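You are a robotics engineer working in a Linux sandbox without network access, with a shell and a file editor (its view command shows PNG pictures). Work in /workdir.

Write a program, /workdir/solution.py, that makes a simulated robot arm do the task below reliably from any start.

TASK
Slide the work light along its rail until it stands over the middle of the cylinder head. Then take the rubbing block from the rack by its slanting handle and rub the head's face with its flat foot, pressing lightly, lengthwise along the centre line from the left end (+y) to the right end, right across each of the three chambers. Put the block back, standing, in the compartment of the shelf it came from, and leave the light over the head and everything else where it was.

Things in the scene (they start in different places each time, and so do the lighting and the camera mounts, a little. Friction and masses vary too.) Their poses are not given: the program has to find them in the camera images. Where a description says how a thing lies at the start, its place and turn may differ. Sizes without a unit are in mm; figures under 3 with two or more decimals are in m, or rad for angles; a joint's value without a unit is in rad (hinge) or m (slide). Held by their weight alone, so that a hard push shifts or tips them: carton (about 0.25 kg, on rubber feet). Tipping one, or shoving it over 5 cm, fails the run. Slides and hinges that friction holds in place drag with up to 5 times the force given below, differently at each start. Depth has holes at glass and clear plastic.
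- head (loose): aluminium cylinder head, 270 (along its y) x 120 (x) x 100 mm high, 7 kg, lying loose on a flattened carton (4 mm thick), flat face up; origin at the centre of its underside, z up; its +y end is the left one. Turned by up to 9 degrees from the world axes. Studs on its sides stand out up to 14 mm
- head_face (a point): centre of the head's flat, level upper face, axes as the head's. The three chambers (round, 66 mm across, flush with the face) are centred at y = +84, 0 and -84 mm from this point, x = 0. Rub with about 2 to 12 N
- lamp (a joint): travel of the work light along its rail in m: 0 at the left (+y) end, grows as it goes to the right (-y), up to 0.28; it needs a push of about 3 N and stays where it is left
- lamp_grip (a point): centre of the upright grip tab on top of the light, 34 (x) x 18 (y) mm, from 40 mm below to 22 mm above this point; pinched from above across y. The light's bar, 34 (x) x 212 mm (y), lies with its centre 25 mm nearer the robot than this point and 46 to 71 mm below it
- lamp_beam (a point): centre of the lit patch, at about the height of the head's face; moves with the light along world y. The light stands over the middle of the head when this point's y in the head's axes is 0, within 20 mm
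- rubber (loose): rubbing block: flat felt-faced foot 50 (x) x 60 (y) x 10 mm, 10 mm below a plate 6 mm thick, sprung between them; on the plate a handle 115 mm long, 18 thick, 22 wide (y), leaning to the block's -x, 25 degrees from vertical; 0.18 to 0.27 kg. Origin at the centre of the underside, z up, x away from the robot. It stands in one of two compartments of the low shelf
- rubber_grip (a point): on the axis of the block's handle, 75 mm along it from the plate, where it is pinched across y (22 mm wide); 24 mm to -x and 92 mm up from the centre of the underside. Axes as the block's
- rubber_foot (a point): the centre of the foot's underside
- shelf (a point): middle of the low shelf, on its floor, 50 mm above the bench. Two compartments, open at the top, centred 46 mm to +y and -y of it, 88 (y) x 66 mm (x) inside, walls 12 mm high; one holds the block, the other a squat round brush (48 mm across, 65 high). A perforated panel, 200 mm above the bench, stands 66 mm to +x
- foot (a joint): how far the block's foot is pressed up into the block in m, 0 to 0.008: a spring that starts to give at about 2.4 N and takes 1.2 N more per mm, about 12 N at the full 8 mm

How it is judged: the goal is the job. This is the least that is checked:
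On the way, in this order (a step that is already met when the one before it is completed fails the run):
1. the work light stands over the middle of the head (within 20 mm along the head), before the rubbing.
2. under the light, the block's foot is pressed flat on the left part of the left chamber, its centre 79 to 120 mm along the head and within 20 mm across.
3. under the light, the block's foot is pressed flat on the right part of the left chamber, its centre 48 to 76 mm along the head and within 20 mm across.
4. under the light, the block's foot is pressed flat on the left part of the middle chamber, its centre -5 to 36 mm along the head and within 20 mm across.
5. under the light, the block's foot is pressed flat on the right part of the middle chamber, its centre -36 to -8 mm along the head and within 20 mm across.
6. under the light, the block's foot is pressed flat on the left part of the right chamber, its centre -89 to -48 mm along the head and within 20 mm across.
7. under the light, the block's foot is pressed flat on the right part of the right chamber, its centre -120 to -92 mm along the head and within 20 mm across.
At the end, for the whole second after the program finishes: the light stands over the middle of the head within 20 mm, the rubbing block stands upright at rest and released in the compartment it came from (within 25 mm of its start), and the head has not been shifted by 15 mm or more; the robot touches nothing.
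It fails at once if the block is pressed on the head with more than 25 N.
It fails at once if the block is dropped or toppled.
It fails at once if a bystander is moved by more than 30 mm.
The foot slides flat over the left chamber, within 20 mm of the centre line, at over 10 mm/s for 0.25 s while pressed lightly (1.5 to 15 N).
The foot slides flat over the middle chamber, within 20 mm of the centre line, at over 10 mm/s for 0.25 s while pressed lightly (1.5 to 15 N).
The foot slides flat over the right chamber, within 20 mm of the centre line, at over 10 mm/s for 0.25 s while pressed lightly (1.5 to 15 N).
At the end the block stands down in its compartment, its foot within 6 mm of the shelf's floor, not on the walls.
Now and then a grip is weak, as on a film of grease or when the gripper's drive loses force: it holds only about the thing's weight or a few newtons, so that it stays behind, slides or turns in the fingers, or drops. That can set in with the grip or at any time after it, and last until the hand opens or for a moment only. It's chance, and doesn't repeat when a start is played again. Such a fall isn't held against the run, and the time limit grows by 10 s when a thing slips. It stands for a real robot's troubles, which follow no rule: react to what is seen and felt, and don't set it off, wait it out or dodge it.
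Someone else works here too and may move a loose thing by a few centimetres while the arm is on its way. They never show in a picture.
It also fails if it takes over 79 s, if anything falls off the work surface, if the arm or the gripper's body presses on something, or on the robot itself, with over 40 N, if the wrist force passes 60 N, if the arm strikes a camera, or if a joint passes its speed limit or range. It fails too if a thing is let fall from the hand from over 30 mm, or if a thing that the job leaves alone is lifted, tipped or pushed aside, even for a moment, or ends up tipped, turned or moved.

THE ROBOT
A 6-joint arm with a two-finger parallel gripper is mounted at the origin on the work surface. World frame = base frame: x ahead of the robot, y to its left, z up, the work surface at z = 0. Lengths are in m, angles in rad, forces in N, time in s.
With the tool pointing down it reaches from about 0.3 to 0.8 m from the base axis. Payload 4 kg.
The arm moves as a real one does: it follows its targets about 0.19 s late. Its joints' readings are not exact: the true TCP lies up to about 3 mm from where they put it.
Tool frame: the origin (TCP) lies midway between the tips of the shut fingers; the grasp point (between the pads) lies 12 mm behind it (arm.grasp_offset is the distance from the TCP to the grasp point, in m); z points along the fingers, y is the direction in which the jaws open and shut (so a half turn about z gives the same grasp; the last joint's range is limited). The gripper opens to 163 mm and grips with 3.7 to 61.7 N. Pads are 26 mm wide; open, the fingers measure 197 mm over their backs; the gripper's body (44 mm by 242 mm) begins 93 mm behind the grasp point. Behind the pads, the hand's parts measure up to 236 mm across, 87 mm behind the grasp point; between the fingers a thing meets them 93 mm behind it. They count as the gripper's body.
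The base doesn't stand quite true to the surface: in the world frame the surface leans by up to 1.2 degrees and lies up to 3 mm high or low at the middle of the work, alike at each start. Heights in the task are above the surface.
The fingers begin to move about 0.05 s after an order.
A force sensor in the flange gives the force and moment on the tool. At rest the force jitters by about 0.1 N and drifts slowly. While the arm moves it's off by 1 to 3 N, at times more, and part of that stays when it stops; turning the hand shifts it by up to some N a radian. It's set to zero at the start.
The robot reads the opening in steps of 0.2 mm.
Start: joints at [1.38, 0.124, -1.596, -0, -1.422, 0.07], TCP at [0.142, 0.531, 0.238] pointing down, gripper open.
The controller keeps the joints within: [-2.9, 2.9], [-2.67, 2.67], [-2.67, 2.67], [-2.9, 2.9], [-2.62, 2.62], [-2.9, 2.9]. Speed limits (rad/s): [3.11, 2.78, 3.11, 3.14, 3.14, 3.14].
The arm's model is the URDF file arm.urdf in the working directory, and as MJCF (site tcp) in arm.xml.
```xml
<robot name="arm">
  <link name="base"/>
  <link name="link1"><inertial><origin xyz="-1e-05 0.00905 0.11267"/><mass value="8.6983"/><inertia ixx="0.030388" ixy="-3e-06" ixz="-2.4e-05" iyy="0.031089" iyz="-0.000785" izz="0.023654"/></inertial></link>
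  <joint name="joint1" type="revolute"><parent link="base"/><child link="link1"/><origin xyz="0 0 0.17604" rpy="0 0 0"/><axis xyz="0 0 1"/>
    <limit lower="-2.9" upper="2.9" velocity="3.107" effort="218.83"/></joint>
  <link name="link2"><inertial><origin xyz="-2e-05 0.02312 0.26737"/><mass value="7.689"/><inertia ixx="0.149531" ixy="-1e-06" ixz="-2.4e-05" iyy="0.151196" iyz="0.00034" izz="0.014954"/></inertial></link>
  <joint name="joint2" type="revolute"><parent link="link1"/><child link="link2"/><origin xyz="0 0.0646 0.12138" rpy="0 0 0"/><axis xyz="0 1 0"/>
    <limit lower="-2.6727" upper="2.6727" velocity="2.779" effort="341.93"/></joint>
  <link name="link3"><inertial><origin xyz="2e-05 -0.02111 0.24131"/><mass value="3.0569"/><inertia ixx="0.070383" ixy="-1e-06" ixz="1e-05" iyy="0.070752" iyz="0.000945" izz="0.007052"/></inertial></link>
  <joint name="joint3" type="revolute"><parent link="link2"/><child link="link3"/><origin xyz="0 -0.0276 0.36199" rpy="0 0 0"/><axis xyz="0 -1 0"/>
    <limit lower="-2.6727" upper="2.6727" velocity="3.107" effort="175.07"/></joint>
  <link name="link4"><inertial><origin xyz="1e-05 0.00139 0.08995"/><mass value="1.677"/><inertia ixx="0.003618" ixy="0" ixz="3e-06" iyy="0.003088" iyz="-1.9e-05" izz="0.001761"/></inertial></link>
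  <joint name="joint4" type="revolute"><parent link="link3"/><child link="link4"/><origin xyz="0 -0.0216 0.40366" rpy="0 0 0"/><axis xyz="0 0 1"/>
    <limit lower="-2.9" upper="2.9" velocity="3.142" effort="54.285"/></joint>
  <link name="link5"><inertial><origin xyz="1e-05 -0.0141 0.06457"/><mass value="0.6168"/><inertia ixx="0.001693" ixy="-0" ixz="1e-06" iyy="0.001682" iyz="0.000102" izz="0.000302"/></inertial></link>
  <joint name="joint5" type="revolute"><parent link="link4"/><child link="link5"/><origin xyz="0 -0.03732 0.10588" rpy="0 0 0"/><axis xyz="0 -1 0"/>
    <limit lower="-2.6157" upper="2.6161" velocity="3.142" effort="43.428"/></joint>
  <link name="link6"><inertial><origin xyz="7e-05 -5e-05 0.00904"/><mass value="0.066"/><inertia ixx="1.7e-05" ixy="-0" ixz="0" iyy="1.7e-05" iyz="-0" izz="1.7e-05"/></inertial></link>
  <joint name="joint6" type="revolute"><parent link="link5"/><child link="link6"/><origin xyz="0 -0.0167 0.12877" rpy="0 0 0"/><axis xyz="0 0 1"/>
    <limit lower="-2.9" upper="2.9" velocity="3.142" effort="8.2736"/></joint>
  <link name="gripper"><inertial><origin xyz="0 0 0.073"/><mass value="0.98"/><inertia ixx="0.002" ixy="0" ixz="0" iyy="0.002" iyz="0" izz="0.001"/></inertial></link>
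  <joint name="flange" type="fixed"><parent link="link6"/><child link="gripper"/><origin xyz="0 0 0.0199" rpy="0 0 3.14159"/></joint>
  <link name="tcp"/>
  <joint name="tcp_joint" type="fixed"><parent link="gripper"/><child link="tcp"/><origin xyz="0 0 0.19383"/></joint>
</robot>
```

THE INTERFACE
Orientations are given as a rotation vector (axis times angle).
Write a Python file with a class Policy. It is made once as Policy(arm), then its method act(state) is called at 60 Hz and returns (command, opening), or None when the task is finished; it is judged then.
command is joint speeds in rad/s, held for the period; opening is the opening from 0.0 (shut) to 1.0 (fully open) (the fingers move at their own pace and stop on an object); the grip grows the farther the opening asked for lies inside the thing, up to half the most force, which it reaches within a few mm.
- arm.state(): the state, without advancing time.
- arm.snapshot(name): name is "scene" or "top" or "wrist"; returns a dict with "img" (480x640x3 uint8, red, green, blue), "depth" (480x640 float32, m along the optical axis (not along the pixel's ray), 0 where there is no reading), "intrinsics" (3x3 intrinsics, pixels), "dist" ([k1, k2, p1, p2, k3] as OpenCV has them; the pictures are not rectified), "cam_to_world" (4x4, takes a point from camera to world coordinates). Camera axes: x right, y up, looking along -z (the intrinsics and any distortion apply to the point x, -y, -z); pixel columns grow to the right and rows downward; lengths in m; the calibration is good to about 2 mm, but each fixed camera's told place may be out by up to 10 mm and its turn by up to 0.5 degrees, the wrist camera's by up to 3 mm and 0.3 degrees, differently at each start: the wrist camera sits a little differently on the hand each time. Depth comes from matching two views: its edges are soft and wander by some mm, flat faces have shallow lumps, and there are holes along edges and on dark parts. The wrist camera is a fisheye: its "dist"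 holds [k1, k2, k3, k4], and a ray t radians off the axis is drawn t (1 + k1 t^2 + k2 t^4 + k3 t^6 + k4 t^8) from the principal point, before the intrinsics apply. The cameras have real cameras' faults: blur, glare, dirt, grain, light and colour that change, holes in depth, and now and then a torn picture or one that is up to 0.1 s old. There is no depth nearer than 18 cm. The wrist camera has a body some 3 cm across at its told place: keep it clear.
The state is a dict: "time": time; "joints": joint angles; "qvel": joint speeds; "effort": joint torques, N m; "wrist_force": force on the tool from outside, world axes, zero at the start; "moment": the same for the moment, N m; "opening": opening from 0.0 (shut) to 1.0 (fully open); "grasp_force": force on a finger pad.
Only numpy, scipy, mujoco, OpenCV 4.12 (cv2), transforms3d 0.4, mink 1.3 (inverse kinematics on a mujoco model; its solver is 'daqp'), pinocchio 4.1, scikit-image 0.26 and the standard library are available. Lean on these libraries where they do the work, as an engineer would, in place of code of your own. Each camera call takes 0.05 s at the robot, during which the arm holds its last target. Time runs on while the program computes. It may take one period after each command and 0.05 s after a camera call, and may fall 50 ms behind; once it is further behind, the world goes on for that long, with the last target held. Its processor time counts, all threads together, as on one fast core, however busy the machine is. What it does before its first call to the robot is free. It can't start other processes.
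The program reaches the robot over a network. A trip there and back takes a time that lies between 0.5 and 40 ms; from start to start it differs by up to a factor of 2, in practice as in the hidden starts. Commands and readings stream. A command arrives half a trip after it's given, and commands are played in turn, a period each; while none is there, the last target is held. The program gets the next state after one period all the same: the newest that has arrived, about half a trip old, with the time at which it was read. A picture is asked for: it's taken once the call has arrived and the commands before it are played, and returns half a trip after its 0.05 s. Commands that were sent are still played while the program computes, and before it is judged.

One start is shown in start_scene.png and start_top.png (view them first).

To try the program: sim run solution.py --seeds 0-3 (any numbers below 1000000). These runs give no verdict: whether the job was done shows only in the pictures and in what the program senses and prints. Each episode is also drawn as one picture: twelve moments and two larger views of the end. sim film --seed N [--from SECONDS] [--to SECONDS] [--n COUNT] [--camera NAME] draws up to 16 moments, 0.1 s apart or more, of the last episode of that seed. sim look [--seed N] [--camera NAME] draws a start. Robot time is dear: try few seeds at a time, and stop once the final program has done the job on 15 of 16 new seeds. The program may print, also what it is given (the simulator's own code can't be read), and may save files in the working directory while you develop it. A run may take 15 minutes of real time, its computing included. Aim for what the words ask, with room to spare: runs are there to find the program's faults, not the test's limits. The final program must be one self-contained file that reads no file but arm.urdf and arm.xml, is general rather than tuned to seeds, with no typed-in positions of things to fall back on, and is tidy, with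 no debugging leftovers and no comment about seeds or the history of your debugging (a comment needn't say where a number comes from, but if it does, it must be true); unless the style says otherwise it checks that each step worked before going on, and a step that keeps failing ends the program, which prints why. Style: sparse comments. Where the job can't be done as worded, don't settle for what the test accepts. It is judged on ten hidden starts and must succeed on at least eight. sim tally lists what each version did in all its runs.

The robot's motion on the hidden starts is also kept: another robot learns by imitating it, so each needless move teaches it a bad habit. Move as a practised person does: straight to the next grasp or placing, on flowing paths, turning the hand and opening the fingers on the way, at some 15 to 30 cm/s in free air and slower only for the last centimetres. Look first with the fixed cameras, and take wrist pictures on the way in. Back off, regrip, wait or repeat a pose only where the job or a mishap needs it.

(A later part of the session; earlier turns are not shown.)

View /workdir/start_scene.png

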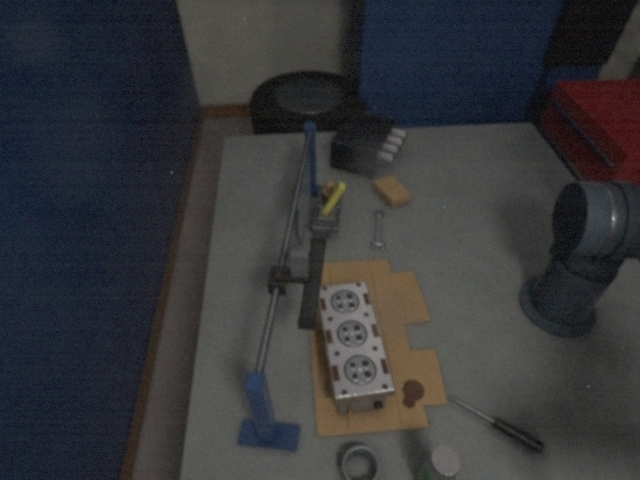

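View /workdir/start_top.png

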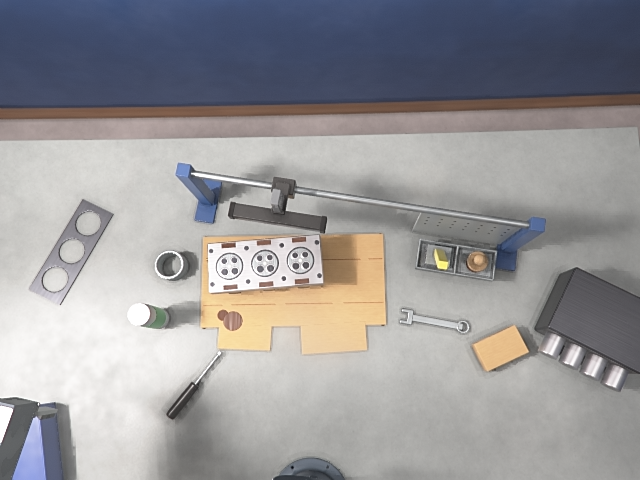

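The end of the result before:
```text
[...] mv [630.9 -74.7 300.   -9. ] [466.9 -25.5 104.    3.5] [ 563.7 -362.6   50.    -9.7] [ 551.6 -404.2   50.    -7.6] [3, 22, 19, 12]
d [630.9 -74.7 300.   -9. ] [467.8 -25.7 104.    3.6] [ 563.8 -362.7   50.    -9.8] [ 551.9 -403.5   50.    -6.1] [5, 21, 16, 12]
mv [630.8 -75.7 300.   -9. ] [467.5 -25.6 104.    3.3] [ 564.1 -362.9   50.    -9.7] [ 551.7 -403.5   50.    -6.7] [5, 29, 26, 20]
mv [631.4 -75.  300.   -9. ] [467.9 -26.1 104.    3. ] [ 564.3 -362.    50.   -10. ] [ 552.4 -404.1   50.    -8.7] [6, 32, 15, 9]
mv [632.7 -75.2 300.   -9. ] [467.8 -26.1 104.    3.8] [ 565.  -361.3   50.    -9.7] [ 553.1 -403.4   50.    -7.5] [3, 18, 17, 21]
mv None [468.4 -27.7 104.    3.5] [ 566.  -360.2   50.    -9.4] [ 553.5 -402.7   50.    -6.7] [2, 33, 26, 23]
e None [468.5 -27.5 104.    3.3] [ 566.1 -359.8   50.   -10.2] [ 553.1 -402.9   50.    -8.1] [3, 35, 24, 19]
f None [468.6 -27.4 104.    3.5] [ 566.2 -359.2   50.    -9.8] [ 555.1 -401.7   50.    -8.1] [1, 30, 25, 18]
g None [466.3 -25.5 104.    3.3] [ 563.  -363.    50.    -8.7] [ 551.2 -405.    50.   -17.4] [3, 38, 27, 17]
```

```bash
cd /workdir; cp solution.py dev/vision_part.py; cat >> solution.py <<'E'


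# ---------------------------------------------------------------- motion

class Stroke:
    """A straight move with smooth speed ramps. Strokes that overlap in time add up to a flowing path."""

    def __init__(self, change, speed, ramp):
        self.change, self.ramp, self.time = change, ramp, 0.0
        self.span = max(np.linalg.norm(change[:3]) / speed, np.linalg.norm(change[3:]) / 0.8, ramp)

    @property
    def left(self):
        return self.span + self.ramp - self.time

    def progress(self):
        def ramped(t):
            u = min(max(t, 0), self.ramp)
            return (u - self.ramp / np.pi * np.sin(np.pi * u / self.ramp)) / 2 + max(t - self.ramp, 0)
        return (ramped(self.time) - ramped(self.time - self.span)) / self.span

    def advance(self):
        before = self.progress()
        self.time += DT
        return self.change * (self.progress() - before)


class Hand:
    """Moves the grasp point and the fingers. Its generators yield one command per period."""

    def __init__(self, grasp_offset):
        model = mujoco.MjModel.from_xml_path(str(Path(__file__).with_name("arm.xml")))
        self.commanded, self.sensed = mink.Configuration(model), mink.Configuration(model)
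        self.task = mink.FrameTask("tcp", "site", position_cost=1.0, orientation_cost=0.5)
        self.limits = [mink.ConfigurationLimit(model, min_distance_from_limits=0.04),
                       mink.VelocityLimit(model, {f"joint{i + 1}": JOINT_SPEED for i in range(6)})]
        self.tcp = np.diag([1.0, -1, -1, 1])
        self.tcp[Z, 3] = -grasp_offset
        self.forces = deque(maxlen=15)
        self.strokes = []
        self.opening = FULL_OPENING
        self.watch = None
        self.state = self.bench = self.target = None

    def start(self, bench):
        self.bench = bench
        self.commanded.update(self.state["joints"])
        self.target = self.pose

    def sense(self, state):
        self.state = state
        self.forces.append(state["wrist_force"])

    @property
    def pose(self):
        self.sensed.update(self.state["joints"])
        tcp = self.sensed.get_transform_frame_to_world("tcp", "site").as_matrix()
        return pose_of(np.linalg.inv(self.bench) @ tcp @ np.linalg.inv(self.tcp))

    @property
    def width(self):
        return self.state["opening"] * FULL_OPENING

    @property
    def goal(self):
        return self.target + sum(s.change * (1 - s.progress()) for s in self.strokes)

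    def force(self, samples=4):
        return np.mean(list(self.forces)[-samples:], axis=0)

    def step(self, drift=0.0):
        if self.watch:
            self.watch()
        self.target = self.target + drift * DT + sum(s.advance() for s in self.strokes)
        self.strokes = [s for s in self.strokes if s.left > 0]
        self.task.set_target(mink.SE3.from_matrix(self.bench @ matrix(self.target) @ self.tcp))
        speeds = mink.solve_ik(self.commanded, [self.task], DT, "daqp", damping=1e-6, limits=self.limits)
        self.commanded.integrate_inplace(speeds, DT)
        yield speeds, self.opening / FULL_OPENING

    def aim(self, goal, speed=TRAVEL_SPEED, ramp=RAMP):
        self.strokes.append(Stroke(goal - self.goal, speed, ramp))

    def play(self, left=0.0):
        """Run until the strokes have `left` seconds to go."""
        while any(s.left > left for s in self.strokes):
            yield from self.step()

    def go(self, goal, speed=TRAVEL_SPEED, left=RAMP, ramp=RAMP):
        self.aim(goal, speed, ramp)
        yield from self.play(left)

    def wait(self, done, limit):
        for _ in range(round(limit / DT)):
            if done():
                return True
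            yield from self.step()
        return False

    def settle(self, within=0.002):
        yield from self.play()
        yield from self.wait(lambda: gap(self.pose, self.target) < within, 0.4)

    def halt(self):
        self.strokes = []

    def pinch(self, width):
        self.opening = 0.0
        firm = yield from self.wait(lambda: self.state["grasp_force"] > 22, 1.0)
        return firm and abs(self.width - width) < 0.004

    def release(self):
        self.opening = READY_OPENING
        yield from self.wait(lambda: self.width > 0.036, 1.0)


# ---------------------------------------------------------------- the job

class Policy:
    def __init__(self, arm):
        self.arm = arm
        self.hand = Hand(arm.grasp_offset)
        self.corrections = {}
        self.tab = self.head = self.shelf = self.block = None
        self.compartment_y = None
        self.held = None
        self.rubbed = False
        self.commands = self.run()

    def act(self, state):
        self.hand.sense(state)
        return next(self.commands, None)

    def run(self):
        mishaps = Counter()
        try:
            self.survey()
            while step := self.next_step():
                try:
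                    yield from step()
                except Mishap as mishap:
                    print(f"{step.__name__}: {mishap}")
                    mishaps[step] += 1
                    if mishaps[step] >= TRIES:
                        raise Failure(f"{step.__name__} keeps failing") from mishap
            print("Done.")
        except Failure as failure:
            print(f"Stopped: {failure}")

    def next_step(self):
        lit = abs(self.light_error()) < LIGHT_TOLERANCE
        if self.held is not None:
            return self.rub if lit and not self.rubbed else self.put_back
        if not lit:
            return self.slide_light
        if not self.rubbed or not self.block_is_home():
            return self.take_block
        return None

    # ---- looking

    def view(self, name):
        return View(self.arm.snapshot(name), self.corrections[name])

    def survey(self):
        about = np.array([0.5, 0.0])
        for _ in range(TRIES):
            shots = {name: self.arm.snapshot(name) for name in ("top", "scene", "wrist")}
            planes = {name: fit_bench(View(shot, np.eye(4)), about) for name, shot in shots.items()}
            if any(plane is None for plane in planes.values()):
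                continue
            bench = plane_frame(0.15 * planes["top"] + 0.15 * planes["scene"] + 0.7 * planes["wrist"], about)
            self.corrections = {name: np.linalg.inv(plane_frame(planes[name], about)) for name in shots}
            self.corrections["wrist"] = np.linalg.inv(bench)
            self.hand.start(bench)
            if self.find_things(View(shots["top"], self.corrections["top"]), about):
                return
        raise Failure("cannot find the light, the head, the shelf and the block")

    def find_things(self, view, about):
        points = view.cloud(step=2)
        points = points[np.linalg.norm(points[:, :2] - self.hand.pose[:2], axis=1) > 0.25]
        rail = find_rail(points)
        if rail is None:
            return False
        local = transform(np.linalg.inv(matrix(rail)), points)
        high = points[(np.abs(local[:, X]) < 0.08) & (np.abs(points[:, Z] - TAB_TOP) < 0.014)]
        if len(high) == 0:
            return False
        self.tab = find_tab(view, offset(*np.median(high[:, :2], axis=0), TAB_GRIP_Z, rail[YAW]))
        self.head = find_head(view, offset(*about), reach=0.3)
        self.shelf = find_shelf(view, rail, reach=0.45)
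        if self.tab is None or self.head is None or self.shelf is None:
            return False
        self.shelf[YAW] = rail[YAW]
        self.block = find_block(view, self.shelf, (X, Y), radius=0.13, tolerance=0.006)
        if self.block is None:
            return False
        self.compartment_y = np.copysign(COMPARTMENT_Y, relative(self.shelf, self.block)[Y])
        return True

    def sight(self, view, *names):
        """Update things from a picture. True if all were seen, and about where they were expected."""
        expected = True
        for name in names:
            known = getattr(self, name)
            seen = {"tab": find_tab, "head": find_head, "shelf": find_shelf, "block": find_block}[name](view, known)
            if seen is None:
                expected = False
                continue
            if name == "shelf":
                seen[YAW] = known[YAW]
            near = gap(seen, known) < 0.005
            setattr(self, name, 0.3 * known + 0.7 * seen if near else seen)
            expected &= near
        return expected

    def confirm(self, *names):
        """Take wrist pictures until one agrees with the last: a lone picture may be old or torn."""
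        return any(self.sight(self.view("wrist"), *names) for _ in range(TRIES))

    def light_error(self):
        """How far the beam lies along the head from its middle.

        The lit patch does not show in the pictures. It falls somewhere between straight under the bar
        and the head's centre line, so the point halfway is taken for it."""
        across = relative(self.tab, self.head)[X]
        beam = compose(self.tab, offset(x=(across - BAR_FROM_TAB) / 2))
        return relative(self.head, beam)[Y]

    def compartment(self):
        return compose(self.shelf, offset(y=self.compartment_y))

    def block_is_home(self):
        local = relative(self.compartment(), self.block)
        return abs(local[X]) < 0.012 and abs(local[Y]) < 0.018 and abs(local[Z]) < 0.005

    def block_in_hand(self, view):
        """Pose of the block in the hand's frame; between flat pads it can only slide, and turn about y."""
        camera = np.linalg.inv(self.corrections["wrist"] @ view.mount)
        return camera

    # ---- steps

    def slide_light(self):
        hand = self.hand
        lift = offset(z=0.085)
        if relative(self.tab, hand.goal)[X] > -0.3 and hand.goal[Z] < TAB_TOP:
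            yield from hand.go(hand.goal + offset(z=TAB_TOP - hand.goal[Z]))
        hand.opening = READY_OPENING
        yield from hand.go(self.tab + lift, left=1.1)
        self.register()
        yield from hand.play(left=RAMP + 0.15)
        if not self.confirm("tab", "head"):
            raise Mishap("the light's tab or the head is not in sight")
        yield from hand.go(self.tab + lift, left=0.3, ramp=0.25)
        yield from hand.go(self.tab, 0.16, left=0, ramp=0.35)
        yield from hand.settle(0.004)
        held = yield from hand.pinch(TAB_WIDTH)
        if held:
            yield from self.push_light()
        yield from hand.release()
        yield from hand.go(hand.goal + lift, left=0.3, ramp=0.35)
        if not held:
            raise Mishap("no firm grip on the tab")

    def push_light(self):
        hand = self.hand
        axes = matrix(self.tab)[:3, :3]

        def follow():
            self.tab[:3] += axes[:, Y] * relative(self.tab, hand.pose)[Y]
            return -self.light_error() / np.cos(self.head[YAW] - self.tab[YAW])

        travel = follow()
        hand.aim(hand.goal + offset(*axes[:, Y] * travel), 0.14)
        zero, stretched = hand.force(), False
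        while hand.strokes:
            force = (hand.force() - zero) @ axes
            if abs(force[Y]) > 35:
                hand.halt()
                break
            if not stretched and hand.strokes[0].left < RAMP:
                hand.aim(hand.goal - offset(*axes[:, Y] * force[Y] / ARM_STIFFNESS), ramp=0.2)
                stretched = True
            give = (force - np.clip(force, -3, 3)) * [1, 0, 1]
            yield from hand.step(offset(*axes @ give * 0.0004))
        yield from hand.wait(lambda: np.abs(hand.state["qvel"]).max() < 0.015, 0.5)
        follow()
E
echo
```

```bash
cd /workdir; python - <<'E'
s=open('solution.py').read()
i=s.index('def find_block(');j=s.index('# ---------------------------------------------------------------- motion')
s=s[:i]+'''def find_grip(view, guess, free, radius=0.10, tolerance=0.0025):
    window = view.pixels_near(compose(guess, offset(*HANDLE_MIDDLE))[:3], radius)
    patch = window and yellow_patch(view, window)
    if patch is None:
        return None
    grip, misfit = fit_handle(view, patch, guess, free)
    return grip if misfit < tolerance else None


def find_block(view, guess, free=(X, Y, YAW), **options):
    """Pose of the block, standing at the height of `guess`."""
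    grip = find_grip(view, compose(guess, GRIP), list(free), **options)
    return None if grip is None else compose(grip, FOOT)


'''+s[j:]
s=s.replace('''HANDLE_HALF =''','''FOOT = np.r_[Rotation.from_euler("y", LEAN).apply(-GRIP[:3]), 0, LEAN, 0]
HANDLE_HALF =''',1)
s=s.replace('''TRIES = 4
''','''ARM_STIFFNESS = 3000.0
TRIES = 4
''',1)
s=s.replace("CARRY_Z = 0.132","CARRY_Z = 0.135")
s=s.replace("from collections","import copy\nfrom collections",1)
s=s.replace('''    def rays(self, pixels):''','''    def placed(self, camera):
        view = copy.copy(self)
        view.camera = camera
        return view

    def rays(self, pixels):''',1)
s=s[:s.index('    def wait(self, done')]+'''    def wait(self, done, limit):
        for _ in range(round(limit / DT)):
            if done():
                return True
            yield from self.step()
        return False

    def halt(self):
        """Drop the planned strokes and take back the lead that the target has over the arm."""
        self.strokes = []
        self.aim(self.pose, 0.4, ramp=0.08)

    def reach(self, goal, left=0.0):
        """The last centimetres to a grasp. False if the fingers run into something."""
        zero = self.force(10)
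        self.aim(goal, 0.15, 0.35 if gap(goal, self.goal) > 0.02 else 0.2)
        while any(s.left > left for s in self.strokes):
            if np.linalg.norm(self.force(2) - zero) > 9:
                self.halt()
                return False
            yield from self.step()
        return True

    def pinch(self, width):
        yield from self.wait(lambda: gap(self.pose, self.target) < 0.005, 0.4)
        self.opening = 0.0
        firm = yield from self.wait(lambda: self.state["grasp_force"] > 22, 1.0)
        return firm and abs(self.width - width) < 0.004

    def release(self):
        self.watch = None
        self.opening = READY_OPENING
        yield from self.wait(lambda: self.width > 0.034, 1.0)


# ---------------------------------------------------------------- the job

class Policy:
    FINDERS = {"tab": find_tab, "head": find_head, "shelf": find_shelf, "block": find_block}

    def __init__(self, arm):
        self.arm = arm
        self.hand = Hand(arm.grasp_offset)
        self.corrections = {}
        self.mount = None
        self.tab = self.head = self.shelf = self.block = None
        self.surveyed_tab = self.compartment_y = None
        self.held = None  # pose of the handle's grip point in the hand's frame
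        self.held_bias = None
        self.slipped = self.rubbed = False
        self.commands = self.run()

    def act(self, state):
        self.hand.sense(state)
        return next(self.commands, None)

    def run(self):
        starts = Counter()
        try:
            self.survey()
            while step := self.next_step():
                starts[step] += 1
                if starts[step] > TRIES + 1:
                    raise Failure(f"{step.__name__} keeps failing")
                try:
                    yield from step()
                except Mishap as mishap:
                    print(f"{step.__name__}: {mishap}")
            print("Done.")
        except Failure as failure:
            print(f"Stopped: {failure}")

    def next_step(self):
        if self.held is not None:
            return self.rub if self.lit() and not self.rubbed else self.put_back
        if self.block is None:
            return self.recover_block
        if not self.lit():
            return self.slide_light
        if not self.rubbed or not self.block_is_home():
            return self.take_block
        return None

    # ---- looking

    def view(self, name="wrist"):
        return View(self.arm.snapshot(name), self.corrections[name])

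    def survey(self):
        about = np.array([0.5, 0.0])
        for _ in range(TRIES):
            shots = {name: self.arm.snapshot(name) for name in ("top", "wrist")}
            top, wrist = (fit_bench(View(shot, np.eye(4)), about) for shot in shots.values())
            if top is None or wrist is None:
                continue
            bench = plane_frame(0.2 * top + 0.8 * wrist, about)
            self.corrections = {"top": np.linalg.inv(plane_frame(top, about)), "wrist": np.linalg.inv(bench)}
            self.hand.start(bench)
            self.mount = np.linalg.inv(matrix(self.hand.pose)) @ View(shots["wrist"], np.linalg.inv(bench)).camera
            if self.find_things(View(shots["top"], self.corrections["top"]), about):
                return
        raise Failure("cannot find the light, the head, the shelf and the block")

    def find_things(self, view, about):
        points = view.cloud(step=2)
        points = points[np.linalg.norm(points[:, :2] - self.hand.pose[:2], axis=1) > 0.25]
        rail = find_rail(points)
        if rail is None:
            return False
        local = transform(np.linalg.inv(matrix(rail)), points)
        high = points[(np.abs(local[:, X]) < 0.08) & (np.abs(points[:, Z] - TAB_TOP) < 0.014)]
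        if len(high) == 0:
            return False
        self.tab = find_tab(view, offset(*np.median(high[:, :2], axis=0), TAB_GRIP_Z, rail[YAW]))
        self.head = find_head(view, offset(*about), reach=0.3)
        self.shelf = find_shelf(view, rail, reach=0.45)
        if self.tab is None or self.head is None or self.shelf is None:
            return False
        self.shelf[YAW] = rail[YAW]
        self.block = find_block(view, self.shelf, (X, Y), radius=0.13, tolerance=0.006)
        if self.block is None:
            return False
        self.compartment_y = np.copysign(COMPARTMENT_Y, relative(self.shelf, self.block)[Y])
        self.surveyed_tab = self.tab.copy()
        return True

    def register_top(self):
        """Take out the top camera's error, as shown by where the wrist camera finds the tab."""
        if self.surveyed_tab is not None:
            shift = self.tab - self.surveyed_tab
            self.corrections["top"] = matrix(shift) @ self.corrections["top"]
            self.shelf, self.block = self.shelf + shift, self.block + shift
            self.surveyed_tab = None

    def sight(self, view, name):
        """Update a thing's pose: True if it is about where it was thought, False if not, None if unseen."""
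        known = getattr(self, name)
        seen = self.FINDERS[name](view, known)
        if seen is None:
            return None
        if name == "shelf":
            seen[YAW] = known[YAW]
        near = bool(gap(seen, known) < 0.006 and abs(seen[YAW] - known[YAW]) < 0.15)
        setattr(self, name, 0.3 * known + 0.7 * seen if near else seen)
        return near

    def confirm(self, needed=(), also=()):
        """Look again as long as something seems to have moved: a lone picture may be old or torn."""
        for _ in range(TRIES):
            view = self.view()
            if self.held is not None:
                self.check_grip(view)
            needed = [name for name in needed if not self.sight(view, name)]
            also = [name for name in also if self.sight(view, name) is False]
            if not needed and not also:
                break
        return not needed

    def grip_in_hand(self, view):
        return find_grip(view.placed(self.mount), self.held, [X, Y, Z, PITCH], radius=0.08)

    def check_grip(self, view):
        for again in (False, True):
            seen = self.grip_in_hand(self.view() if again else view)
            if seen is None:
                return
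            seen = seen + self.held_bias
            if gap(seen, self.held) < 0.005 and abs(seen[PITCH] - self.held[PITCH]) < 0.06:
                return
        print("The block has moved in the fingers.")
        self.held, self.slipped = seen, True

    def feel_grip(self):
        if self.hand.width < HANDLE_HALF[Y]:
            self.hand.watch = self.held = self.block = None
            raise Mishap("the block has slipped out of the fingers")

    def light_error(self):
        """How far the beam lies along the head from its middle.

        The lit patch does not show in the pictures. It falls somewhere between straight under the bar
        and the head's centre line, so the point halfway is taken for it."""
        across = relative(self.tab, self.head)[X]
        beam = compose(self.tab, offset(x=(across - BAR_FROM_TAB) / 2))
        return relative(self.head, beam)[Y]

    def lit(self):
        return abs(self.light_error()) < LIGHT_TOLERANCE

    def compartment(self):
        return compose(self.shelf, offset(y=self.compartment_y))

    def block_is_home(self):
        local = relative(self.compartment(), self.block)
        return abs(local[X]) < 0.012 and abs(local[Y]) < 0.018 and abs(local[Z]) < 0.005

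    # ---- the light

    def slide_light(self):
        hand, lift = self.hand, offset(z=0.085)
        hand.opening = READY_OPENING
        if relative(self.tab, hand.goal)[X] > -0.3 and hand.goal[Z] < TAB_TOP:
            yield from hand.go(hand.goal + offset(z=TAB_TOP + 0.02 - hand.goal[Z]))
        yield from hand.go(self.tab + lift, left=1.1)
        view = self.view()
        self.sight(view, "tab")
        self.sight(view, "head")
        yield from hand.go(self.tab + lift, left=0.55, ramp=0.3)
        if not self.confirm(["tab"], ["head"]):
            yield from hand.play()
            raise Mishap("the light's tab is not in sight")
        self.register_top()
        yield from hand.go(self.tab + lift, left=0.35, ramp=0.2)
        gripped = (yield from hand.reach(self.tab)) and (yield from hand.pinch(TAB_WIDTH))
        if gripped:
            yield from self.push_light()
        yield from hand.release()
        yield from hand.go(hand.goal + lift, left=0.3, ramp=0.35)
        if not gripped:
            raise Mishap("no firm grip on the tab")

    def push_light(self):
        hand = self.hand
        axes = matrix(self.tab)[:3, :3]

        def follow_hand():
            self.tab = self.tab + offset(*axes[:, Y] * relative(self.tab, hand.pose)[Y])

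        travel = -self.light_error() / np.cos(self.head[YAW] - self.tab[YAW])
        hand.aim(hand.goal + offset(*axes[:, Y] * travel), 0.14)
        stretched = False
        while hand.strokes:
            force = (hand.force() - hand.free_force) @ axes
            if abs(force[Y]) > 32:
                hand.halt()
                yield from hand.play()
            elif not stretched and hand.strokes[0].left < RAMP:
                hand.aim(hand.goal - offset(*axes[:, Y] * force[Y] / ARM_STIFFNESS), ramp=0.2)
                stretched = True
            binding = (force - np.clip(force, -3, 3)) * [1, 0, 1]
            yield from hand.step(offset(*axes @ binding * 0.0004))
        yield from hand.wait(lambda: np.abs(hand.state["qvel"]).max() < 0.015, 0.5)
        follow_hand()

    # ---- the block

    def at_handle(self, back=0.0):
        return compose(compose(self.block, GRIP), offset(z=back))

    def hand_for(self, spot, z=None):
        """Hand pose that has the foot over `spot`, with its lowest edge at the spot's height or at `z`."""
        pose = compose(spot, GRIP)
        foot = compose(compose(pose, self.held), FOOT)
        pose[:3] += spot[:3] - foot[:3]
        pose[Z] += FOOT_HALF[X] * abs(np.sin(foot[PITCH])) + (0 if z is None else z - spot[Z])
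        return pose

    def take_block(self):
        hand = self.hand
        hand.opening = READY_OPENING
        clear = True
        if gap(hand.goal, self.at_handle()) > 0.05:
            yield from hand.go(self.at_handle(0.085), left=0.9)
            self.confirm(also=["tab", "head", "block"])
            if not self.lit():
                return
            yield from hand.go(self.at_handle(0.085), left=0.35, ramp=0.25)
            clear = yield from hand.reach(self.at_handle(), left=0.55)
        if not self.confirm(["block"], ["shelf"]):
            hand.halt()
            self.block = None
            raise Mishap("the block is not where it stood")
        if not (clear and (yield from hand.reach(self.at_handle()))):
            yield from hand.go(self.at_handle(0.085), left=0)
            raise Mishap("the fingers ran into something")
        if not (yield from hand.pinch(2 * HANDLE_HALF[Y])):
            yield from hand.release()
            raise Mishap("no firm grip on the handle")
        self.note_grip()
        start = self.block
        yield from hand.go(self.hand_for(start + offset(z=0.03)), 0.12, left=0.3, ramp=0.3)
        if start[Z] < FACE_Z - 0.01:
            yield from hand.go(self.hand_for(compose(start, offset(x=-0.06)), CARRY_Z))

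    def note_grip(self):
        view, pose = self.view(), self.hand.pose
        self.block[YAW] = pose[YAW]
        seen = find_block(view, self.block, (X, Y))
        self.block = self.block if seen is None else seen
        self.held = relative(pose, self.at_handle())
        seen = self.grip_in_hand(view)
        self.held_bias = 0.0 if seen is None else self.held - seen
        self.slipped = False
        self.hand.watch = self.feel_grip

    def carry(self, spot, left):
        """Carry the block to above `spot()`, glancing at it on the way."""
        hand = self.hand
        hand.aim(self.hand_for(spot(), CARRY_Z))
        remaining = max(s.left for s in hand.strokes)
        for due in np.arange(left + 0.7, remaining - 0.3, 0.7)[::-1]:
            yield from hand.play(due)
            self.check_grip(self.view())
            hand.aim(self.hand_for(spot(), CARRY_Z), ramp=0.2)
        yield from hand.play(left)

    def touch_down(self, spot, press):
        """Lower the foot until it presses with `press`. Returns how far above the spot, or None if it never does."""
        hand, goal = self.hand, self.hand_for(spot)
        yield from hand.go(goal + offset(z=0.005), 0.12, left=0.1, ramp=0.3)
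        hand.free_force = hand.force(12)
        while (pressing := hand.pressing()) < press:
            if hand.target[Z] < goal[Z] - 0.013:
                return None
            yield from hand.step(offset(z=FORCE_GAIN * (pressing - RUB_FORCE)))
        return hand.pose[Z] - goal[Z]

    def let_go(self):
        foot = compose(compose(self.hand.pose, self.held), FOOT)
        self.block = offset(foot[X], foot[Y], self.support_under(foot), foot[YAW])
        self.held = None
        yield from self.hand.release()

    def support_under(self, pose):
        for top, size in ((self.head, HEAD_SIZE), (self.shelf, SHELF_SIZE)):
            if (np.abs(relative(top, pose)[:2]) < np.array(size) / 2).all():
                return top[Z]
        return 0.0

    def rub(self):
        hand = self.hand

        def start():
            return compose(self.head, offset(y=RUB_FROM))

        yield from self.carry(start, left=0.6)
        if not self.confirm(["head"], ["tab"]):
            yield from hand.play()
            raise Mishap("the head is not in sight")
        if not self.lit():
            raise Mishap("the head has been moved from under the light")
        yield from hand.go(self.hand_for(start(), CARRY_Z), left=0.25, ramp=0.2)
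        level = yield from self.touch_down(start(), 2.5 if self.slipped else 4.5)
        if level is None or self.slipped or not (yield from self.stroke()):
            yield from self.let_go()
            raise Mishap("the block does not sit firmly in the fingers")
        self.rubbed = True
        yield from hand.go(hand.goal + offset(z=CARRY_Z - FACE_Z + 0.004), 0.12, left=0.3, ramp=0.3)

    def stroke(self):
        """Slide the foot along the centre line under force control. True if it stayed flat and pressed."""
        hand = self.hand
        level, light = hand.pose[Z], 0
        hand.aim(hand.goal + offset(*matrix(self.head)[:3, Y] * (RUB_TO - RUB_FROM)), RUB_SPEED, 0.3)
        end = hand.goal
        while hand.strokes or np.linalg.norm(hand.pose[:2] - end[:2]) > 0.004:
            pressing = hand.pressing()
            light = light + 1 if pressing < 2.5 else 0
            if light * DT > 0.25 or hand.pose[Z] < level - 0.008 or np.linalg.norm(hand.force()) > 22:
                hand.halt()
                yield from hand.play()
                return False
            yield from hand.step(offset(z=FORCE_GAIN * (pressing - RUB_FORCE)))
        self.check_grip(self.view())
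        return abs(self.held[PITCH]) < 0.06

    def put_back(self):
        hand = self.hand
        yield from self.carry(lambda: compose(self.compartment(), offset(x=-0.06)), left=0.5)
        self.confirm(also=["shelf"])
        yield from hand.go(self.hand_for(self.compartment() + offset(z=0.03)), 0.2, left=0.25, ramp=0.4)
        self.check_grip(self.view())
        yield from hand.go(self.hand_for(self.compartment() + offset(z=0.03)), left=0.2, ramp=0.12)
        level = yield from self.touch_down(self.compartment(), 2.5)
        if level is not None and level > 0.006:
            yield from hand.go(hand.goal + offset(z=0.03), 0.12, left=0)
            raise Mishap("the foot came down on a wall")
        yield from self.let_go()
        yield from hand.go(compose(hand.goal, offset(z=0.08)), left=0, ramp=0.35)
        if not self.confirm(["block"], ["head"]):
            self.block = None
            raise Mishap("the block is not standing where it was put")

    def recover_block(self):
        raise Failure("the block is lost")
        yield
'''
s=s.replace('''        self.watch = None
        self.state =''','''        self.watch = None
        self.free_force = np.zeros(3)
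        self.state =''',1)
s=s.replace('''    def step(self, drift''','''    def pressing(self):
        return (self.force() - self.free_force)[Z]

    def step(self, drift''',1)
s=s.replace('''0.005, 0.4)
        self.opening = 0.0''','''0.005, 0.4)
        self.free_force = self.force(10)
        self.opening = 0.0''',1)
s=s.replace("LIGHT_TOLERANCE =","FORCE_GAIN = 0.002\nLIGHT_TOLERANCE =",1)
open('solution.py','w').write(s)
E
cat > dev/head.py <<'E'

# ======== dev wrapper
import pickle, time, os
np.set_printoptions(precision=1,suppress=True,linewidth=200)
def f(p): return None if p is None else np.r_[p[:3]*1000,np.degrees(p[3:])]
class Spy:
    def __init__(s,arm,pol): s.a=arm; s.p=pol; s.grasp_offset=arm.grasp_offset; s.shots=[]
    def state(s): return s.a.state()
    def snapshot(s,n):
        d=s.a.snapshot(n); s.shots.append(dict(d,name=n,t=s.p.t())); return d
Base=Policy
class Policy(Base):
    def __init__(s,arm):
        s.log=[]; s.ev=[]; super().__init__(Spy(arm,s)); s.dir='/workdir/data/r%d'%(time.time()*1000%1e9); s.phase=''
    def t(s): return s.hand.state['time']
    def say(s,*a): s.ev.append('%.2f '%s.t()+' '.join(str(x) for x in a))
    def next_step(s):
        st=super().next_step(); s.phase=st and st.__name__; s.say('STEP',s.phase,'light %.1f'%(s.light_error()*1000)); return st
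    def survey(s):
        super().survey(); s.say('survey',*[f(getattr(s,n))[:4] for n in s.FINDERS],f(pose_of(s.hand.bench)))
    def sight(s,v,n):
        g=s.FINDERS[n]; box=[]
        s.FINDERS=dict(s.FINDERS); s.FINDERS[n]=lambda *a:(box.append(g(*a)),box[0])[1]
        r=super().sight(v,n); s.FINDERS[n]=g; s.say(' #%d'%(len(s.arm.shots)-1),n,r,f(box[0])); return r
    def grip_in_hand(s,v):
        r=super().grip_in_hand(v); s.say(' #%d'%(len(s.arm.shots)-1),'inhand',f(r),'held',f(s.held)); return r
    def touch_down(s,*a,**k):
        s.say('touch start'); r=yield from super().touch_down(*a,**k); s.say('touch level',r and round(r*1000,1)); return r
    def stroke(s):
        s.phase='stroke'; n=len(s.log); r=yield from super().stroke(); s.phase='rub'
        L=s.log[n:]; F=np.array([l['F'][2]-l['F0'][2] for l in L]); P=np.array([relative(s.head,compose(compose(l['pose'],s.held),FOOT)) for l in L[::10]+L[-1:]])*1000
        s.say('stroke',r,'F',np.percentile(F,[0,50,100]),'y',P[[0,-1],1],'x',np.percentile(P[:,0],[0,100]),'z',P[::4,2]); return r
    def act(s,st):
        FAULT(s,st)
        r=super().act(st)
        if r is not None: r=TAMPER(s,r)
        h=s.hand
        if h.bench is not None: s.log.append(dict(t=st['time'],pose=h.pose,target=h.target,F=st['wrist_force'],F0=h.free_force,M=st['moment'],w=h.width,g=st['grasp_force'],q=st['joints'],phase=s.phase))
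        if r is None:
            os.makedirs(s.dir); print(s.dir)
            pickle.dump(dict(log=s.log,cor=s.corrections,mount=s.mount,things={n:getattr(s,n) for n in s.FINDERS}),open(s.dir+'/log.pk','wb'))
            for i,d in enumerate(s.arm.shots): pickle.dump(d,open(s.dir+'/%03d.pkl'%i,'wb'))
            open(s.dir+'/ev','w').write('\n'.join(s.ev)+'\n')
            print('\n'.join(e for e in s.ev if VERBOSE or '#' not in e and 'touch start' not in e)); print('pictures',len(s.arm.shots))
        return r
def FAULT(s,st): pass
def TAMPER(s,r): return r
VERBOSE=False
E
cat > dev/mk <<'E'
#!/bin/bash
# usage: dev/mk [extra python]
cd /workdir; cat solution.py dev/head.py > t.py; echo "$1" >> t.py
E
chmod +x dev/mk; dev/mk VERBOSE=True; sim run t.py --seeds 0-1
```

```text
seed 0: ran (22.39 s, 0.43 s of it while the program computed)
  peaks (forces smoothed over 0.04 s; joint_speed as a share of its limit): {'wrist_N': 8.87, 'joint_speed': 0.32}
  printed:
    Done.
    /workdir/data/r218688809
    0.00 survey [642.4 102.1 300.   -4.1] [497.7   2.7 104.   -8.5] [ 592.6 -322.9   50.    -4.1] [ 594.7 -275.5   50.    -4.1] [ 0.  -0.   3.5  0.   0.3 -0.7]
    0.00 STEP slide_light light 113.6
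    2.31  #2 tab None None
    2.31  #2 head False [489.1  -1.3 104.   -8.5   0.    0. ]
    2.94  #3 tab False [634.9  99.1 300.   -4.1   0.    0. ]
    2.94  #3 head True [489.2  -1.5 104.   -9.    0.    0. ]
    2.94  #4 tab True [635.4  98.1 300.   -4.1   0.    0. ]
    6.71 STEP take_block light -1.0
    7.46  #5 tab True [628.  -20.4 300.   -4.1   0.    0. ]
    7.46  #5 head True [490.6  -2.  104.   -8.2   0.    0. ]
    7.46  #5 block True [ 589.6 -278.6   50.    -1.8    0.     0. ]
    8.47  #6 block True [ 589.9 -280.5   50.    -3.7    0.     0. ]
    8.47  #6 shelf True [ 586.8 -328.3   50.    -4.1    0.     0. ]
    9.48  #7 inhand [ 0.2 -1.8 -4.   0.   1.2  0. ] held [ 1.1 -1.6 -1.7  0.   0.1  0. ]
    10.32 STEP rub light -3.4
    10.91  #8 inhand [ 0.1 -1.7 -3.1  0.   1.4  0. ] held [ 1.1 -1.6 -1.7  0.   0.1  0. ]
    11.69  #9 inhand [ 0.3 -1.6 -3.6  0.   1.4  0. ] held [ 1.1 -1.6 -1.7  0.   0.1  0. ]
    11.69  #9 head True [489.9  -2.5 104.   -8.5   0.    0. ]
    11.69  #9 tab None None
    12.12 touch start
    13.40 touch level -1.7
    17.05  #10 inhand [ 0.4 -1.4 -3.4  0.   1.6  0. ] held [ 1.1 -1.6 -1.7  0.   0.1  0. ]
    17.05 stroke True F [5.  6.7 9.7] y [ 106.3 -103.1] x [-0.7  1.2] z [-1.6 -3.6 -3.2 -3.4 -3.5 -6. ]
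    17.43 STEP put_back light -2.9
    18.07  #11 inhand [ 0.2 -1.7 -4.2  0.   1.1  0. ] held [ 1.1 -1.6 -1.7  0.   0.1  0. ]
    18.07  #11 shelf True [ 586.5 -329.2   50.    -4.1    0.     0. ]
    18.71  #12 inhand [ 0.1 -1.9 -3.9  0.   1.3  0. ] held [ 1.1 -1.6 -1.7  0.   0.1  0. ]
    18.83 touch start
    20.02 touch level -0.5
    20.90  #13 block True [ 589.1 -283.4   50.    -4.5    0.     0. ]
    20.90  #13 head True [491.4  -0.4 104.   -9.    0.    0. ]
    20.90 STEP None light -3.9
    pictures 14
seed 1: ran (25.69 s, 0.52 s of it while the program computed)
  peaks (forces smoothed over 0.04 s; joint_speed as a share of its limit): {'wrist_N': 9.27, 'joint_speed': 0.37}
  printed:
    The block has moved in the fingers.
    rub: the block does not sit firmly in the fingers
    Done.
    /workdir/data/r218688805
    0.00 survey [628.6 196.6 300.   -0.3] [417.    9.2 104.   -8.9] [ 608.  -268.7   50.    -0.3] [ 603.5 -221.8   50.    -0.3] [ 0.   0.   2.4  0.   0.2 -0.8]
    0.00 STEP slide_light light 200.3
    2.16  #2 tab None None
    2.16  #2 head False [421.8  -4.9 104.   -8.5   0.    0. ]
    2.77  #3 tab False [636.7 180.7 300.   -0.3   0.    0. ]
    2.77  #3 head True [422.1  -8.3 104.   -9.    0.    0. ]
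    2.77  #4 tab True [636.9 180.3 300.   -0.3   0.    0. ]
    7.12 STEP take_block light -1.1
    7.72  #5 tab True [640.8 -23.5 300.   -0.3   0.    0. ]
    7.72  #5 head True [426.4  -8.3 104.   -8.9   0.    0. ]
    7.72  #5 block None None
    8.72  #6 block None None
    8.72  #6 shelf True [ 615.1 -287.    50.    -0.3    0.     0. ]
    8.72  #7 block True [ 611.9 -237.8   50.    -2.1    0.     0. ]
    9.75  #8 inhand [-2.7 -0.  -6.2  0.  10.2 -0. ] held [ 0.9 -0.3 -0.3  0.  -0.  -0. ]
    10.58 STEP rub light -0.1
    11.05  #9 inhand [ 2.8  0.5 -8.2  0.   0.7 -0. ] held [ 0.9 -0.3 -0.3  0.  -0.  -0. ]
    11.05  #10 inhand [ 3.   0.3 -8.8  0.   0.7 -0. ] held [ 0.9 -0.3 -0.3  0.  -0.  -0. ]
    11.89  #11 inhand [ 3.1  0.3 -8.8  0.   1.1 -0. ] held [ 6.6  0.  -2.9  0.  -9.5 -0. ]
    11.89  #11 head True [424.2  -7.8 104.   -8.6   0.    0. ]
    11.89  #11 tab None None
    12.31 touch start
    13.36 touch level 1.0
    13.54 STEP take_block light -0.5
    13.54  #12 block False [424.5 100.9 104.   -9.1   0.    0. ]
    13.54  #12 shelf None None
    13.54  #13 block True [424.7 101.1 104.   -8.8   0.    0. ]
    14.43  #14 inhand [-1.4  0.3 -4.9  0.   0.1  0.1] held [ 1.1  1.  -0.2  0.   0.   0.1]
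    14.80 STEP rub light -0.5
    15.12  #15 inhand [-1.3 -0.  -6.5  0.   0.3  0.1] held [ 1.1  1.  -0.2  0.   0.   0.1]
    15.12  #15 head True [423.6  -9.  104.   -8.5   0.    0. ]
    15.12  #15 tab None None
    15.52 touch start
    16.75 touch level -1.5
    20.33  #16 inhand [-1.6  0.2 -5.2  0.  -0.3  0.1] held [ 1.1  1.  -0.2  0.   0.   0.1]
    20.33 stroke True F [ 4.9  6.7 10.2] y [ 106.5 -103.7] x [-1.   2.7] z [-1.4 -3.5 -3.5 -3.4 -4.  -3.9]
    20.70 STEP put_back light 0.1
    21.38  #17 inhand [-1.5 -0.  -6.5  0.  -0.   0.1] held [ 1.1  1.  -0.2  0.   0.   0.1]
    21.38  #17 shelf True [ 615.1 -289.3   50.    -0.3    0.     0. ]
    22.02  #18 inhand [-1.5  0.1 -5.7  0.  -0.   0.1] held [ 1.1  1.  -0.2  0.   0.   0.1]
    22.14 touch start
    23.36 touch level -1.3
    24.23  #19 block True [ 611.4 -244.4   50.    -3.7    0.     0. ]
    24.23  #19 head None None
    24.23 STEP None light 0.1
    pictures 20
seed 0 drawn, picture: /workdir/pics/film_12_0.png
seed 1 drawn, picture: /workdir/pics/film_12_1.png
2 run
```

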